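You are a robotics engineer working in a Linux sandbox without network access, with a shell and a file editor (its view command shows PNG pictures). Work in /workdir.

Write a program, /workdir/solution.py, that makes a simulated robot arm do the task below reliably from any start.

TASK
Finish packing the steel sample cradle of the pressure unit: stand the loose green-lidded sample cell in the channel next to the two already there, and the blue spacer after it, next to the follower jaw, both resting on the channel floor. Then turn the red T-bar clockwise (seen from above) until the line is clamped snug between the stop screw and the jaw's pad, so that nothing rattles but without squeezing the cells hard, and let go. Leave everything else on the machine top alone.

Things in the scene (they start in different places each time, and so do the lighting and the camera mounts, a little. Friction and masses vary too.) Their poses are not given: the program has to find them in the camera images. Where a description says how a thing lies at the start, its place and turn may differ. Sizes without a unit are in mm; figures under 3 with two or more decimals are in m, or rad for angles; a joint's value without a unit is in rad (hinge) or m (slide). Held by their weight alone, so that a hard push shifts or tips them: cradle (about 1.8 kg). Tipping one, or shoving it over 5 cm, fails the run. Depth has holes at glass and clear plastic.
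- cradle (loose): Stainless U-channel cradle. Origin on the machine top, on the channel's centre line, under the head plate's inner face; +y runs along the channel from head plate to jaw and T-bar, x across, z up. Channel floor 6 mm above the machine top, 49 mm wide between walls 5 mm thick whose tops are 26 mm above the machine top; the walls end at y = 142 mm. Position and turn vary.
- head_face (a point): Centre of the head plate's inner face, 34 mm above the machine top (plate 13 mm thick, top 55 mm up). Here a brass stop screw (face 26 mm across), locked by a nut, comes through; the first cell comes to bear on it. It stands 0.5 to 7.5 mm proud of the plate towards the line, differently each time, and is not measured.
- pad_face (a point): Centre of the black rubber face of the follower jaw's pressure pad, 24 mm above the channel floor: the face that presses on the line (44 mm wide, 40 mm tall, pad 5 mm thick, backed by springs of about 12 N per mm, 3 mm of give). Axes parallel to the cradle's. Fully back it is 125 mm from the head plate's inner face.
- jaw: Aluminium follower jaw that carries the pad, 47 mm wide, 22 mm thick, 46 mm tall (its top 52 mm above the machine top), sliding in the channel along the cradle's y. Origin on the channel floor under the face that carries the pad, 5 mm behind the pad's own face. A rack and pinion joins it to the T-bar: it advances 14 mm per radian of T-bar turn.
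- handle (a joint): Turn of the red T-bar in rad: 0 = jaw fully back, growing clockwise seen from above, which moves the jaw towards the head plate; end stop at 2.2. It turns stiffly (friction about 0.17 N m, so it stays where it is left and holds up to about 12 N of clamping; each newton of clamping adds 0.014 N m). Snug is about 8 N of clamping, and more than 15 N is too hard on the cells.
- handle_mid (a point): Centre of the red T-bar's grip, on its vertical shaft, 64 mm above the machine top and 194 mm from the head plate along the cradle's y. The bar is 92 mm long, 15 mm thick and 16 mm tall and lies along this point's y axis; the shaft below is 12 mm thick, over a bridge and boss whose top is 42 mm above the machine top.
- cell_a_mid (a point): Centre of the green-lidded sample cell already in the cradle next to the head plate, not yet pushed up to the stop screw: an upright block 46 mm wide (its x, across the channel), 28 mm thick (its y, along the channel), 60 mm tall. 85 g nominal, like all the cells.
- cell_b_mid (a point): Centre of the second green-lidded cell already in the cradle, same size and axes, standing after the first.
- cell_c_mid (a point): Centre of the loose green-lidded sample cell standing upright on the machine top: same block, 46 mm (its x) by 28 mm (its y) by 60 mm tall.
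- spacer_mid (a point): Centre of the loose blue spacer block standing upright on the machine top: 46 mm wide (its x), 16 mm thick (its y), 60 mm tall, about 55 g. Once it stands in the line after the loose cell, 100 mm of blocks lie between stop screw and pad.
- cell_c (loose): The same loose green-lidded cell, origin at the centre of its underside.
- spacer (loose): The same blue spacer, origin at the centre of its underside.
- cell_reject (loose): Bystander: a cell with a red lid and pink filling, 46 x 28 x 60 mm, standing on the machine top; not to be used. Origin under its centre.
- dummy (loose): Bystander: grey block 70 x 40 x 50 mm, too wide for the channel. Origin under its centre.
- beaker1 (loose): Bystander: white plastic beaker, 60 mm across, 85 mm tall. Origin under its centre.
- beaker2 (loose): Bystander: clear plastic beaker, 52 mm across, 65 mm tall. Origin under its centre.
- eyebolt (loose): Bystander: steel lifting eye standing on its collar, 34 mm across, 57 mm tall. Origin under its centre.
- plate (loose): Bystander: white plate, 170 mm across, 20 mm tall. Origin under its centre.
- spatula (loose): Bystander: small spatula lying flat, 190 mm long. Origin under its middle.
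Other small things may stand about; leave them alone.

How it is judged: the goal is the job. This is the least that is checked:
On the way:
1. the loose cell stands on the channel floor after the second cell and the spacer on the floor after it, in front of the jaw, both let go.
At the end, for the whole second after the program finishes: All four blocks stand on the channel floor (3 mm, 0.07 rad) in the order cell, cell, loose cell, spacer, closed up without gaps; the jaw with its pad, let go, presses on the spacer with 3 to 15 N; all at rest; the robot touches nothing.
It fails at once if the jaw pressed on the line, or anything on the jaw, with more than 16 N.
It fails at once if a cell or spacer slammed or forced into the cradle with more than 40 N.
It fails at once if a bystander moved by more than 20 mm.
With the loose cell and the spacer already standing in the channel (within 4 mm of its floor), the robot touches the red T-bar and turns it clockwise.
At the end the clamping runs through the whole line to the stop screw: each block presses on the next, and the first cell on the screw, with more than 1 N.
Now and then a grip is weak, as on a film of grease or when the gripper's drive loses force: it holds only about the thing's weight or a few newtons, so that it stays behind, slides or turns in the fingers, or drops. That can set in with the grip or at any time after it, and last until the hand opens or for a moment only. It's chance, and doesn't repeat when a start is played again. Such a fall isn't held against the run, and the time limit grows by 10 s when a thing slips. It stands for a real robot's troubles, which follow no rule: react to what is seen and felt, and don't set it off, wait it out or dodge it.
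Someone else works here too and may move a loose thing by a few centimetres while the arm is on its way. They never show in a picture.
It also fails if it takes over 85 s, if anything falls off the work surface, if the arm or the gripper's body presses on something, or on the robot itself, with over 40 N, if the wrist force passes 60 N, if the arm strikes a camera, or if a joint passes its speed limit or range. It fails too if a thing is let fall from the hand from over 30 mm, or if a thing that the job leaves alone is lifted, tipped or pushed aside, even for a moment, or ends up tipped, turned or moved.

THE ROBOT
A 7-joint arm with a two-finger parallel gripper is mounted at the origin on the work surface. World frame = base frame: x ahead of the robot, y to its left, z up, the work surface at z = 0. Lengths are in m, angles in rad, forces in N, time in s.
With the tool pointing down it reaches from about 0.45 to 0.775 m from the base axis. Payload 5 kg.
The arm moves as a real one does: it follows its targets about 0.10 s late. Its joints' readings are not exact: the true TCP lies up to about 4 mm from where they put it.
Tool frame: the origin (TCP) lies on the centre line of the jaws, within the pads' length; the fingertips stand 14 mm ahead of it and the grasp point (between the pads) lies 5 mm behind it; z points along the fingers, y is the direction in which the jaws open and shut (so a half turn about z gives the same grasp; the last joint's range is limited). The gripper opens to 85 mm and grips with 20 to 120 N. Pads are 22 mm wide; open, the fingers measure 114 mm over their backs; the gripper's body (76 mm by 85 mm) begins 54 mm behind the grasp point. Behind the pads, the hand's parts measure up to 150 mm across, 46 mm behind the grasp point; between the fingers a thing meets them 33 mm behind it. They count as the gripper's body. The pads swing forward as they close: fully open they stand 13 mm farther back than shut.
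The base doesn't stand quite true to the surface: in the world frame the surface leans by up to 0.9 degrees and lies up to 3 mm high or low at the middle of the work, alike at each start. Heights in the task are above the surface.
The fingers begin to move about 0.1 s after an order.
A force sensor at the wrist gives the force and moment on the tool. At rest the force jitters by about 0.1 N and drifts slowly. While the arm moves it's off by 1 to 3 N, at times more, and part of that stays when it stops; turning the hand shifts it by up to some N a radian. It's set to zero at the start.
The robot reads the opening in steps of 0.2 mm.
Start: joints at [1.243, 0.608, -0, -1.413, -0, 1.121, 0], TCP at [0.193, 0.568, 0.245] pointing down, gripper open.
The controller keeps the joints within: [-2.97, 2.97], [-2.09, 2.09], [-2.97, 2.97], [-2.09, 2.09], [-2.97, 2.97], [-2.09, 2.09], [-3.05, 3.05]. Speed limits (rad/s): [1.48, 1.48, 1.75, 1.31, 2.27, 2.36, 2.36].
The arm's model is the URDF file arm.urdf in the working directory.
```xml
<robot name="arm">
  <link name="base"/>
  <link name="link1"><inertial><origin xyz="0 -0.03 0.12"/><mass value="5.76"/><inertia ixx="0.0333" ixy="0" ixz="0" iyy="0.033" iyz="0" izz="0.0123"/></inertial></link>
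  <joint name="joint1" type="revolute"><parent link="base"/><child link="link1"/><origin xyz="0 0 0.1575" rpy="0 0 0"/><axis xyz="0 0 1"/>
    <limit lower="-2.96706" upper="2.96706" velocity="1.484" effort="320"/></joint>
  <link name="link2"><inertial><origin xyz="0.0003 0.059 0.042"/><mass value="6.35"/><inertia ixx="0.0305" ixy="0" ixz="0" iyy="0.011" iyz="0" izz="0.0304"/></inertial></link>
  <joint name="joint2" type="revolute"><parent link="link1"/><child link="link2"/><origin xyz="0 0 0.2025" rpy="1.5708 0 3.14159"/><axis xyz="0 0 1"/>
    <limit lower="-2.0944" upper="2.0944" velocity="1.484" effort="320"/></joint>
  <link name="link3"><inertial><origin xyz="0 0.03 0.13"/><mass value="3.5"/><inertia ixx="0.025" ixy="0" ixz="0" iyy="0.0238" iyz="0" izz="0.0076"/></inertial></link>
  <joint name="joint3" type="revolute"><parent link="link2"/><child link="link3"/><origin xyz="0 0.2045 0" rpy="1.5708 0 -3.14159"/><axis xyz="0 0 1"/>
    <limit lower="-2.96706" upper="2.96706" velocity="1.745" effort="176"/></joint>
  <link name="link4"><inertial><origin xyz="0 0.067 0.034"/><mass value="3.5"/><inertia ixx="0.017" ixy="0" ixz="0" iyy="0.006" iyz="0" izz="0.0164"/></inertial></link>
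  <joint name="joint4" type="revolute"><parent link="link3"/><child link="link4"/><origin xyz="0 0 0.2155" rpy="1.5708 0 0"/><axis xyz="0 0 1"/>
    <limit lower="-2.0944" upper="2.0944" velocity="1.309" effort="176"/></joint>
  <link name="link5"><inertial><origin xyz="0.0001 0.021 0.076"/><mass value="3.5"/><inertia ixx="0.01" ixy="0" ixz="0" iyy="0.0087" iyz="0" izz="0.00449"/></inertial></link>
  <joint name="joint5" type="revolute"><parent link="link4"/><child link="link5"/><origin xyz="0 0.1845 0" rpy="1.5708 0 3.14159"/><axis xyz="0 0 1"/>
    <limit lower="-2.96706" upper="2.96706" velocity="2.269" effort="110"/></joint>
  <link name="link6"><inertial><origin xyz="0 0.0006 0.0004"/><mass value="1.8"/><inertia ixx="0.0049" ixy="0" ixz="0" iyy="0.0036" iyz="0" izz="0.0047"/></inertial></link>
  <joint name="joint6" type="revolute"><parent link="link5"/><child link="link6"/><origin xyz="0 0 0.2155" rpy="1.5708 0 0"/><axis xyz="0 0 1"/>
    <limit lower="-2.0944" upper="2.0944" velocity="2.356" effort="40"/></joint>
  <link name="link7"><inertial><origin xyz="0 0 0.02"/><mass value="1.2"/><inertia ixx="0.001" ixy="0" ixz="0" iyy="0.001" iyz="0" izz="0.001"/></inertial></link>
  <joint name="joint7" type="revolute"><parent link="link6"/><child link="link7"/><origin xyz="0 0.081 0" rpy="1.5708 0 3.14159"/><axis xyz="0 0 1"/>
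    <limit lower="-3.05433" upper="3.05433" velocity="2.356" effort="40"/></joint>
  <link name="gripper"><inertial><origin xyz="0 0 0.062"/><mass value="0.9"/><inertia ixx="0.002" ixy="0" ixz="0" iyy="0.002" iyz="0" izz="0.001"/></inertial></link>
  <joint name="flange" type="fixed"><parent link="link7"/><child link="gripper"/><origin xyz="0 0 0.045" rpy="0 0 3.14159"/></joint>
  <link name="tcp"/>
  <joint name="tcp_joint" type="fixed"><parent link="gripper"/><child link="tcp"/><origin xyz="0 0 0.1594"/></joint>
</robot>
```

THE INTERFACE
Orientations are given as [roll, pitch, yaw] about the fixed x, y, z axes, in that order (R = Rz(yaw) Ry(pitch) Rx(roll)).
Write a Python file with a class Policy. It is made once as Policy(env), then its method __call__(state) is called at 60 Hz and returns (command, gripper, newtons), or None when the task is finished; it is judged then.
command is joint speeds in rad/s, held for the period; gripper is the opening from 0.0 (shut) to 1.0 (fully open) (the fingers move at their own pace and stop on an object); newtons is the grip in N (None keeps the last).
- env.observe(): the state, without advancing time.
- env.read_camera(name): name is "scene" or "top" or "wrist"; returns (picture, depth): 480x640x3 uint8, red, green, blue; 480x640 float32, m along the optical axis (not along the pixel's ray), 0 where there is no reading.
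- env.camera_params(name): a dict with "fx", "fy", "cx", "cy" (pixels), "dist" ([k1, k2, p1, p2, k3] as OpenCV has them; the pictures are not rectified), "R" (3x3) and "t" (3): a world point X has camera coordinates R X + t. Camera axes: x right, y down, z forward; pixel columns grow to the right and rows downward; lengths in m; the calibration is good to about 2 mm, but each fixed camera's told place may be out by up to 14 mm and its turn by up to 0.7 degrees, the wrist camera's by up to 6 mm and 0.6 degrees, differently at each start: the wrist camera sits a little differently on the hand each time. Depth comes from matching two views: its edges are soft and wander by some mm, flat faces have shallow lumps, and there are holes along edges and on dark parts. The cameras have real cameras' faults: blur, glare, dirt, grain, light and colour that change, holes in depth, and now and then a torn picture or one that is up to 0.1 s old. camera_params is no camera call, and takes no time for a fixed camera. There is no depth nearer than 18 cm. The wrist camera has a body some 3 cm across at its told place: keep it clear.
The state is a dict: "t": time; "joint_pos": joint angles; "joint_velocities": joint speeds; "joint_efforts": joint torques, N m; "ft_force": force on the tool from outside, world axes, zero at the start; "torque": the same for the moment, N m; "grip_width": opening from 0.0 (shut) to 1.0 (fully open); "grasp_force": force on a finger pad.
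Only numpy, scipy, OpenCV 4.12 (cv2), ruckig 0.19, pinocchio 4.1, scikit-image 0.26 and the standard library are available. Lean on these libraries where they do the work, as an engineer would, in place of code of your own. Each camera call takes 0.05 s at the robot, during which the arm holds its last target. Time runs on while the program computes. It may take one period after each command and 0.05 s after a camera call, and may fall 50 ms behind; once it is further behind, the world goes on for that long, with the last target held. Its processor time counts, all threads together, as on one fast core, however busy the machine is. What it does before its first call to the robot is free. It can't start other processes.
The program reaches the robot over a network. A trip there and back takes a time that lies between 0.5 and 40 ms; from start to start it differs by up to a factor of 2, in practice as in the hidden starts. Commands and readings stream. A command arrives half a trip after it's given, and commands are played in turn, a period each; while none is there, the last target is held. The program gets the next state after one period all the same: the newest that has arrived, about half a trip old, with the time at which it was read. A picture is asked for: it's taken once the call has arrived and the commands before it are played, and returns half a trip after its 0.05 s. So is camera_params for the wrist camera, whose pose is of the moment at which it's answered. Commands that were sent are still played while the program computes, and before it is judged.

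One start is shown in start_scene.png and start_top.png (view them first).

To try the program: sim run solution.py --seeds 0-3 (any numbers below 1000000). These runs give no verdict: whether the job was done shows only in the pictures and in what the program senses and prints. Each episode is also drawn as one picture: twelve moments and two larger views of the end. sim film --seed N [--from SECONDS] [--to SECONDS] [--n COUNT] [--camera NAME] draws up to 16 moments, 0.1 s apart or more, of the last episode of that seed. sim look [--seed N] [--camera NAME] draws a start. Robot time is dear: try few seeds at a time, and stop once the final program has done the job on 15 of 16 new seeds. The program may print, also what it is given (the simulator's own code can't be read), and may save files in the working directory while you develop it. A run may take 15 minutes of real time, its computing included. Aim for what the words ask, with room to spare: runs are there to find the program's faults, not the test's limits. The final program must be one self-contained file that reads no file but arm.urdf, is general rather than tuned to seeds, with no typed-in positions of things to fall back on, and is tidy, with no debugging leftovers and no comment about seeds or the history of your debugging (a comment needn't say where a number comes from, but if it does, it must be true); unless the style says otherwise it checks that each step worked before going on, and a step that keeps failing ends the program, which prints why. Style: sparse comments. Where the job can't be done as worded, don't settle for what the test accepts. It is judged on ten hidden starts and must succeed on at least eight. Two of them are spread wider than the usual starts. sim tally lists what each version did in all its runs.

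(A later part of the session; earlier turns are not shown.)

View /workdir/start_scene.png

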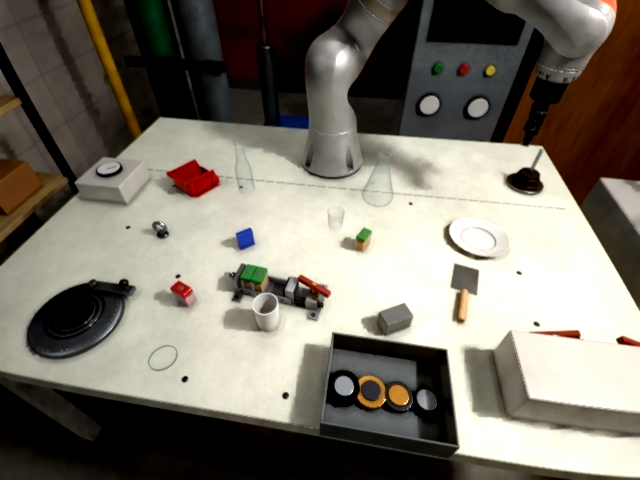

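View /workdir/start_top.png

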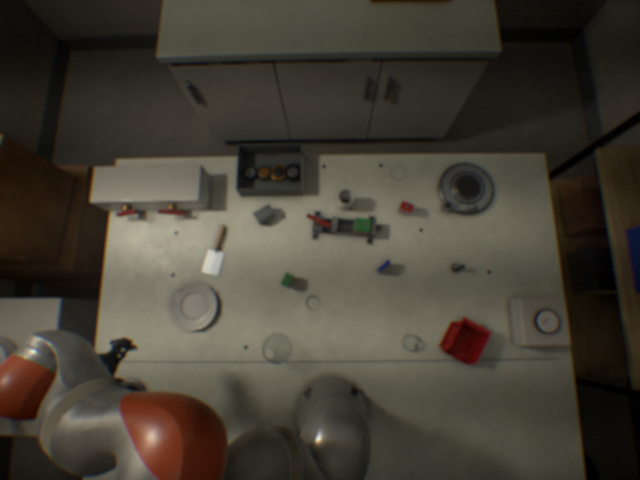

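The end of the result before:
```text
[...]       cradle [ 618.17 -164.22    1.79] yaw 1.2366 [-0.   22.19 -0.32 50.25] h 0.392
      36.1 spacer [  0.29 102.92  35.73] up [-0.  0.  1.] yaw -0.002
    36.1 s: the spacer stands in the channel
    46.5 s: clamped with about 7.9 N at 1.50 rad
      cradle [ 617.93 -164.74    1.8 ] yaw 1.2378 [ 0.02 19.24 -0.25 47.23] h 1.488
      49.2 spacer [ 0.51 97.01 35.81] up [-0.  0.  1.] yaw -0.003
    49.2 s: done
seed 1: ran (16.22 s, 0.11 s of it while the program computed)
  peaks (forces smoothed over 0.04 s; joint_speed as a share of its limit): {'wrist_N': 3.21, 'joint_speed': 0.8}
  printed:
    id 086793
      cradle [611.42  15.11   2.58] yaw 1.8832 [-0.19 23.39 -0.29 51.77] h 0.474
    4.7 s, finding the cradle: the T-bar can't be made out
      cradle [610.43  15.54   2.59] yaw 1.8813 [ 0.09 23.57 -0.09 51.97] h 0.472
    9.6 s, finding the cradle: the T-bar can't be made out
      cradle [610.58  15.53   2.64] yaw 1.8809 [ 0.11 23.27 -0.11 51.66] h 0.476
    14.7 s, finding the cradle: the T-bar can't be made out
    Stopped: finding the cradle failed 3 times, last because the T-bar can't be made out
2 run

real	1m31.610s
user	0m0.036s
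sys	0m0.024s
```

```bash
cd /workdir; cat > dev/show.py <<'E'
import sys,pickle,numpy as np,cv2
def load(i):return pickle.load(open(f'/workdir/data/run_{i}.pkl','rb'))
def plot(L,t0,t1,rows,W=1400,H=170):
    L=L[(L[:,0]>t0)&(L[:,0]<t1)];o=[]
    for name,cols in rows:
        im=np.full((H,W,3),255,'u1');lo,hi=L[:,cols].min(),L[:,cols].max()+1e-9
        for t in range(int(t0)+1,int(t1)+1):x=int((t-t0)/(t1-t0)*W);cv2.line(im,(x,0),(x,H),(225,)*3);cv2.putText(im,str(t),(x,H-3),0,.4,(0,0,0))
        for c,col in zip(cols,[(0,0,220),(0,150,0),(220,0,0)]):
            cv2.polylines(im,[np.c_[(L[:,0]-t0)/(t1-t0)*W,H-8-(L[:,c]-lo)/(hi-lo)*(H-16)].astype('i4')],False,col)
        cv2.putText(im,f'{name} {lo:.4f}..{hi:.4f}',(5,14),0,.5,(0,0,0));im[-1]=0;o.append(im)
    return np.vstack(o)
if __name__=='__main__':
    L,V=load(sys.argv[2])
    if sys.argv[1]=='p':cv2.imwrite('/workdir/pics/p.png',plot(L,*map(float,sys.argv[3:5]),[('F',[1,2,3]),('Mz',[6]),('w',[7]),('gf',[8]),('z',[11]),('h',[12])]))
    else:
        o=[]
        for t in map(float,sys.argv[3:]):
            v=min(V,key=lambda v:abs(v[0]-t));d=v[2]/2e4;c=cv2.applyColorMap(np.clip((d-.18)*1200,0,255).astype('u1'),cv2.COLORMAP_TURBO);c[d==0]=0;o.append(np.vstack([v[1][...,::-1],c]))
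        cv2.imwrite('/workdir/pics/a.png',np.hstack(o))
E
python3 dev/show.py p 064181 36 49; python3 dev/show.py v 086793 4.7
```

View /workdir/pics/a.png

View /workdir/pics/p.png

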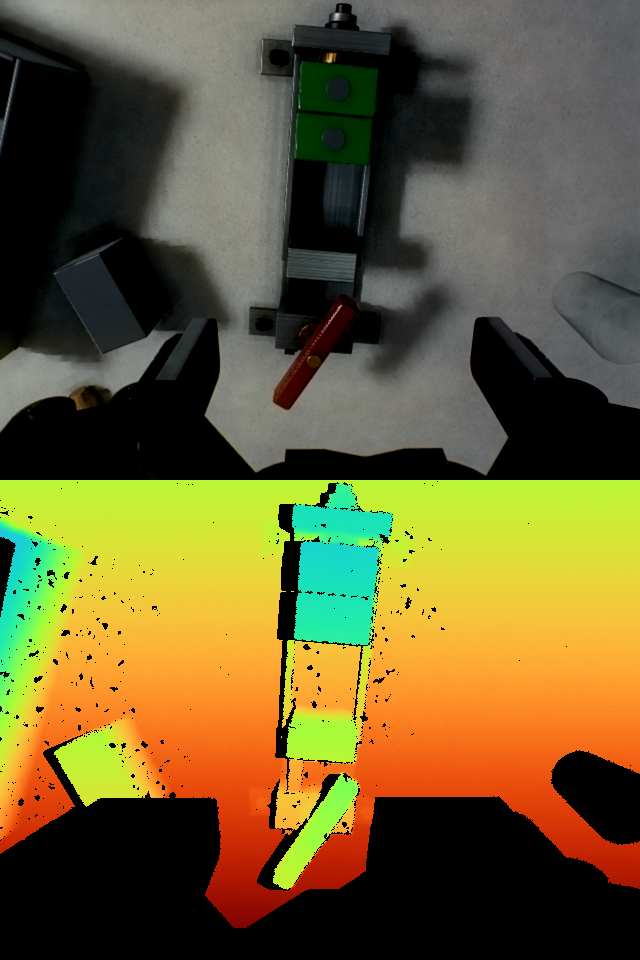

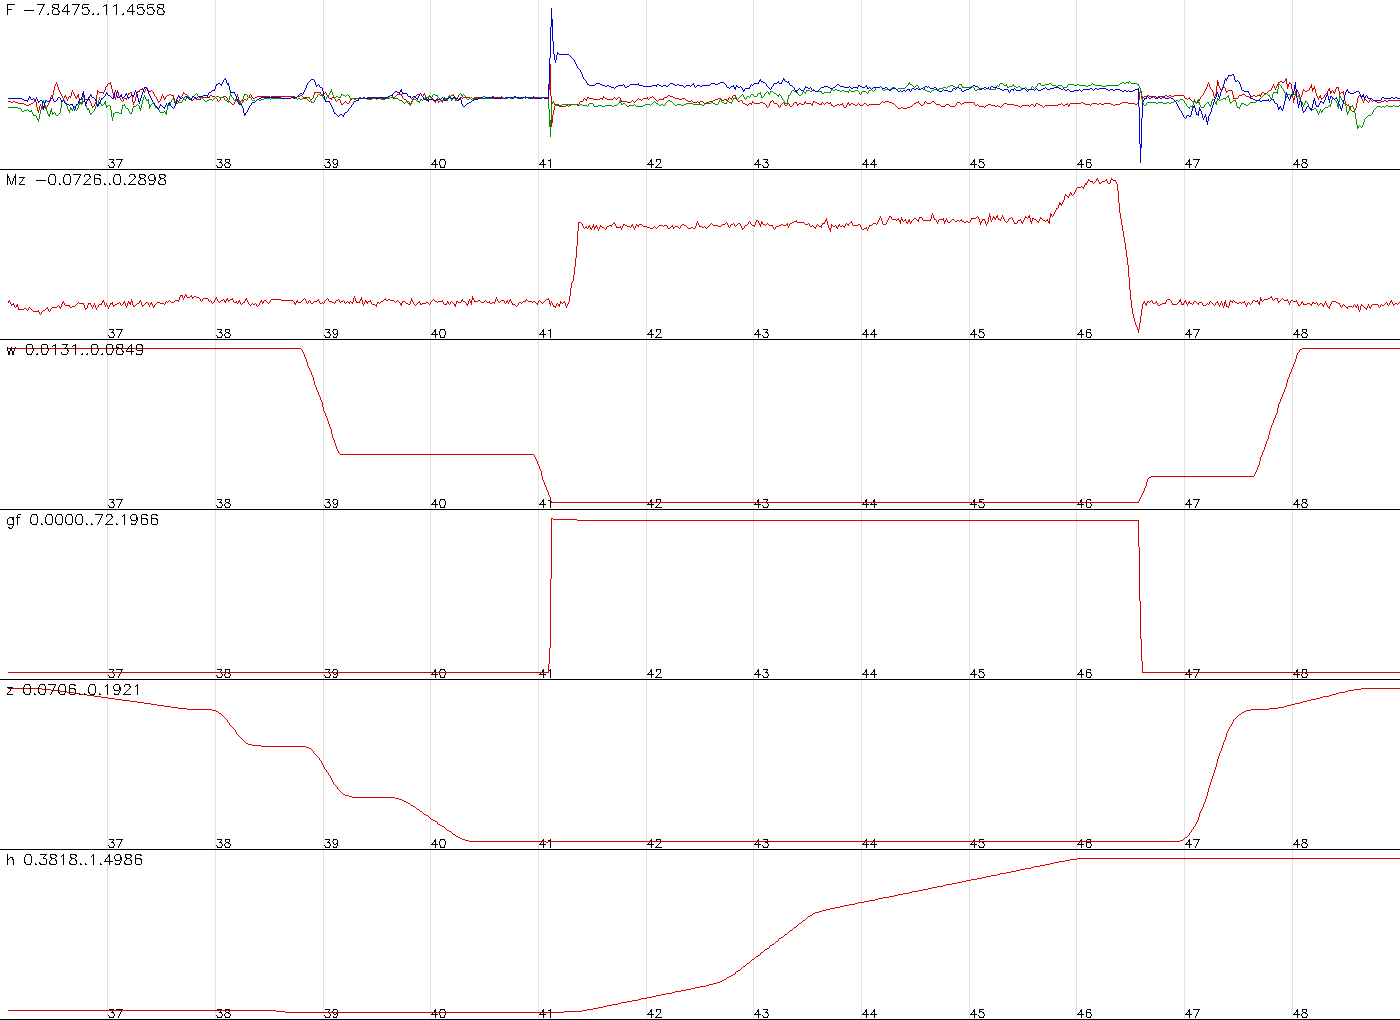

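```bash
cd /workdir; cat > dev/t2.py <<'E'
import sys;sys.path[:0]=['dev','.']
from solution import *
import glob,pickle
np.set_printoptions(precision=2,suppress=True,linewidth=180)
Vs=[]
for f in sorted(glob.glob('data/look*')):
    sh,_=pickle.load(open(f,'rb'))
    Vs+=[View(*sh[i][1],*lens_and_pose(sh[i][2])) for i in (3,5,8)]
for f in sorted(glob.glob('data/run*')):
    Vs+=[View(v[1],np.float32(v[2]/2e4),*v[3:]) for v in (lambda V:V[:2]+V[-2:])(pickle.load(open(f,'rb'))[1])]
T=[]
for v in Vs:
    tops=[p[abs(p[:,2]-BAR_TOP)<.004] for p in v.blobs('red',100)];c,a,s=rectangle(np.vstack(tops))
    pl=v.table@pose(*c,.074)@spin(a);x,y=np.meshgrid(np.arange(-.05,.05,GRID),np.arange(-.012,.012,GRID))
    fl=cv2.remap(v.rgb,*v.project(apply(pl,np.dstack([x,y,0*x]))),1);T.append(cv2.resize(255*(fl[...,::-1]/255)**.6,None,fx=2,fy=2));o=[]
    for mix in(GREENNESS,[0,1,-1],[0,1,-.7],[0,1,0]):
        sc=cv2.matchTemplate(fl@np.float32(mix),BAR_CAP[1],cv2.TM_CCOEFF_NORMED);_,m,_,l=cv2.minMaxLoc(sc);o+=['%.2f'%m,l]
    print(s*1e3,*o)
cv2.imwrite('pics/a.png',np.vstack([np.hstack(T[i:i+4]) for i in range(0,len(T)-3,4)]).clip(0,255).astype('u1'))
E
python3 dev/t2.py
```

View /workdir/pics/a.png

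```text
[80.01 13.83] 0.85 (81, 12) 0.95 (82, 12) 0.96 (82, 12) 0.95 (82, 12)
[89.04 14.01] 0.82 (75, 13) 0.95 (76, 12) 0.92 (76, 13) 0.76 (76, 13)
[89.78 13.91] 0.82 (69, 11) 0.95 (69, 11) 0.96 (69, 11) 0.94 (70, 11)
[68.03 14.02] 0.91 (94, 12) 0.95 (95, 12) 0.95 (95, 12) 0.89 (95, 12)
[89.72 14.12] 0.84 (76, 13) 0.94 (77, 12) 0.90 (77, 12) 0.73 (77, 12)
[89.48 14.01] 0.85 (70, 12) 0.93 (70, 11) 0.96 (70, 11) 0.94 (70, 11)
[62.9  12.22] 0.57 (95, 11) 0.92 (98, 13) 0.88 (97, 13) 0.70 (98, 16)
[88.36 13.37] 0.78 (73, 11) 0.94 (75, 12) 0.92 (75, 12) 0.80 (75, 12)
[90.41 12.05] 0.38 (75, 12) 0.84 (70, 12) 1.00 (16, 14) 1.00 (111, 14)
[64.82 13.94] 0.78 (93, 12) 0.93 (96, 12) 0.94 (96, 12) 0.94 (47, 9)
[89.8  13.88] 0.79 (75, 14) 0.95 (77, 13) 0.95 (77, 13) 0.90 (77, 13)
[89.88 14.04] 0.74 (69, 13) 1.00 (117, 13) 0.92 (70, 11) 0.87 (70, 11)
[89.27 14.  ] 0.86 (72, 12) 0.93 (73, 11) 0.95 (73, 11) 0.92 (73, 11)
[89.94 12.3 ] 0.81 (75, 15) 0.89 (76, 14) 0.86 (76, 16) 0.67 (76, 15)
[89.96 14.51] 0.89 (69, 12) 0.93 (69, 12) 0.96 (69, 12) 0.93 (69, 12)
[89.21 13.65] 0.79 (73, 11) 0.89 (72, 10) 0.85 (73, 8) 0.59 (74, 12)
[88.98 13.42] 0.76 (70, 10) 0.94 (72, 11) 0.92 (72, 11) 0.84 (72, 11)
[88.48 13.76] 0.65 (74, 11) 0.87 (76, 14) 0.79 (76, 12) 0.66 (76, 12)
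[88.79 13.37] 0.71 (71, 10) 0.94 (72, 11) 0.94 (72, 11) 0.89 (72, 11)
[88.44 13.38] 0.63 (73, 12) 0.88 (76, 13) 0.82 (75, 12) 0.70 (75, 12)
```

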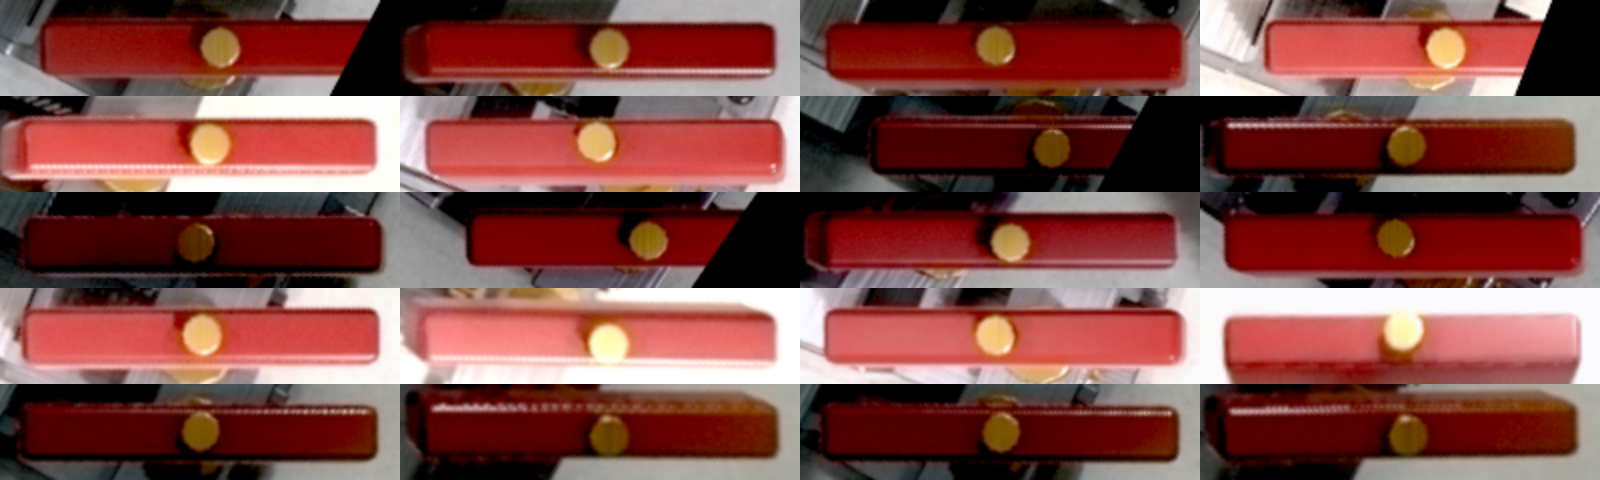

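```bash
cd /workdir; python3 - <<'E'
s=open('solution.py').read()
def rep(a,b):
    global s
    assert s.count(a)==1,a
    s=s.replace(a,b)
rep('''        # Unwind the fingers before they open.
        for _ in range(30):
            if torque(3) > 0.12:
                yield step(-0.06)
''','')
rep('BAR_CAP = (GREENNESS','BAR_CAP = (YELLOWNESS')
rep('GRID = 0.0005','YELLOWNESS = np.float32([0.0, 1.0, -1.0])\nGRID = 0.0005')
rep('''        caps = view.match(BAR_CAP, view.table @ pose(*centre, BAR_TOP + CAP_RISE) @ spin(angle), (0.035, 0.005))
        if caps:
            return caps[0], angle
''','''        # Glare can bleach part of the bar, so its outline is taken from depth.
        level = view.points[view.valid & (np.abs(view.points[..., 2] - BAR_TOP - 0.001) < 0.004)]
        offsets = apply(inv(pose(*centre) @ spin(angle)), level)[:, :2]
        centre, angle, sides = rectangle(level[(np.abs(offsets) < (0.062, 0.013)).all(axis=1)])
        plane = view.table @ pose(*centre, BAR_TOP + CAP_RISE) @ spin(angle)
        unseen = abs(BAR_LENGTH - sides[0])
        caps = view.match(BAR_CAP, plane, (0.006 + unseen / 2, 0.004))
        if caps or unseen < 0.004:
            return caps[0] if caps else plane[:3, 3], angle
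''')
rep('BAR_Y, PAD_BACK_Y','BAR_LENGTH, BAR_THICKNESS = 0.092, 0.015\nBAR_Y, PAD_BACK_Y')
rep('(bar_sides[0] - 0.092) / 2, bar_sides[1] - 0.015','(bar_sides[0] - BAR_LENGTH) / 2, bar_sides[1] - BAR_THICKNESS')
rep('self.width - 0.015) > 0.003','self.width - BAR_THICKNESS) > 0.004')
rep('(r > 1.45 * np.maximum(g, b) + 6)','(r > 1.3 * np.maximum(g, b) + 6)')
open('solution.py','w').write(s)
E
sed -i '/^T=\[\]/,$d' dev/t2.py; cat >> dev/t2.py <<'E'
for v in Vs:
    tops=[p[abs(p[:,2]-BAR_TOP)<.004] for p in v.blobs('red',100)];c,a,s=rectangle(np.vstack(tops))
    cap,a=measure_bar(v,pose(c[0],c[1]-BAR_Y));cap=apply(inv(v.table),cap);P=v.points[v.valid];d=norm(P[:,:2]-cap[:2],axis=1)
    Q=P[(d<.05)&(P[:,2]>.069)&(P[:,2]<.078)];c,_,s=rectangle(Q)
    print(np.array([np.median(P[d<.003,2]),np.median(Q[:,2])])*1e3,(cap[:2]-c)*1e3,s*1e3,round(a,3))
E
python3 dev/t2.py
```

```text
[74.86 71.54] [3.6  3.45] [79.73 13.47] 0.798
[74.59 71.47] [1.07 1.57] [88.51 13.9 ] 0.795
[74.82 71.48] [-0.44 -1.24] [89.43 13.43] 0.803
[74.99 71.77] [7.51 8.6 ] [67.67 13.85] 0.855
[75.16 71.73] [1.34 1.88] [89.07 14.1 ] 0.857
[75.08 71.72] [-0.26 -1.02] [89.18 13.65] 0.86
[75.13 71.85] [ 2.67 13.51] [63.21 14.03] 1.406
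[75.13 71.76] [0.38 1.69] [89.3  13.78] 1.409
[75.18 71.83] [ 0.81 -0.98] [89.84 13.94] 1.408
[75.12 71.81] [ 6.31 10.48] [64.7  13.97] 1.023
[75.08 71.73] [0.51 2.35] [89.   13.63] 1.021
[74.85 71.71] [-0.18 -1.08] [89.53 13.69] 1.021
[74.81 71.62] [0.57 0.11] [88.91 13.69] 0.86
[74.56 71.59] [0.78 1.62] [89.48 12.86] 0.847
[75.09 71.64] [-0.74 -1.19] [89.37 14.24] 0.855
[74.88 71.55] [0.25 0.95] [90.   13.45] 2.881
[75.06 71.81] [1.11 0.18] [89.49 13.69] 1.409
[75.12 71.75] [-0.52  1.87] [90.38 13.4 ] 1.405
[75.04 71.86] [0.75 0.21] [88.75 13.93] 1.409
[75.02 71.73] [-0.34  1.56] [90.18 13.4 ] 1.408
```

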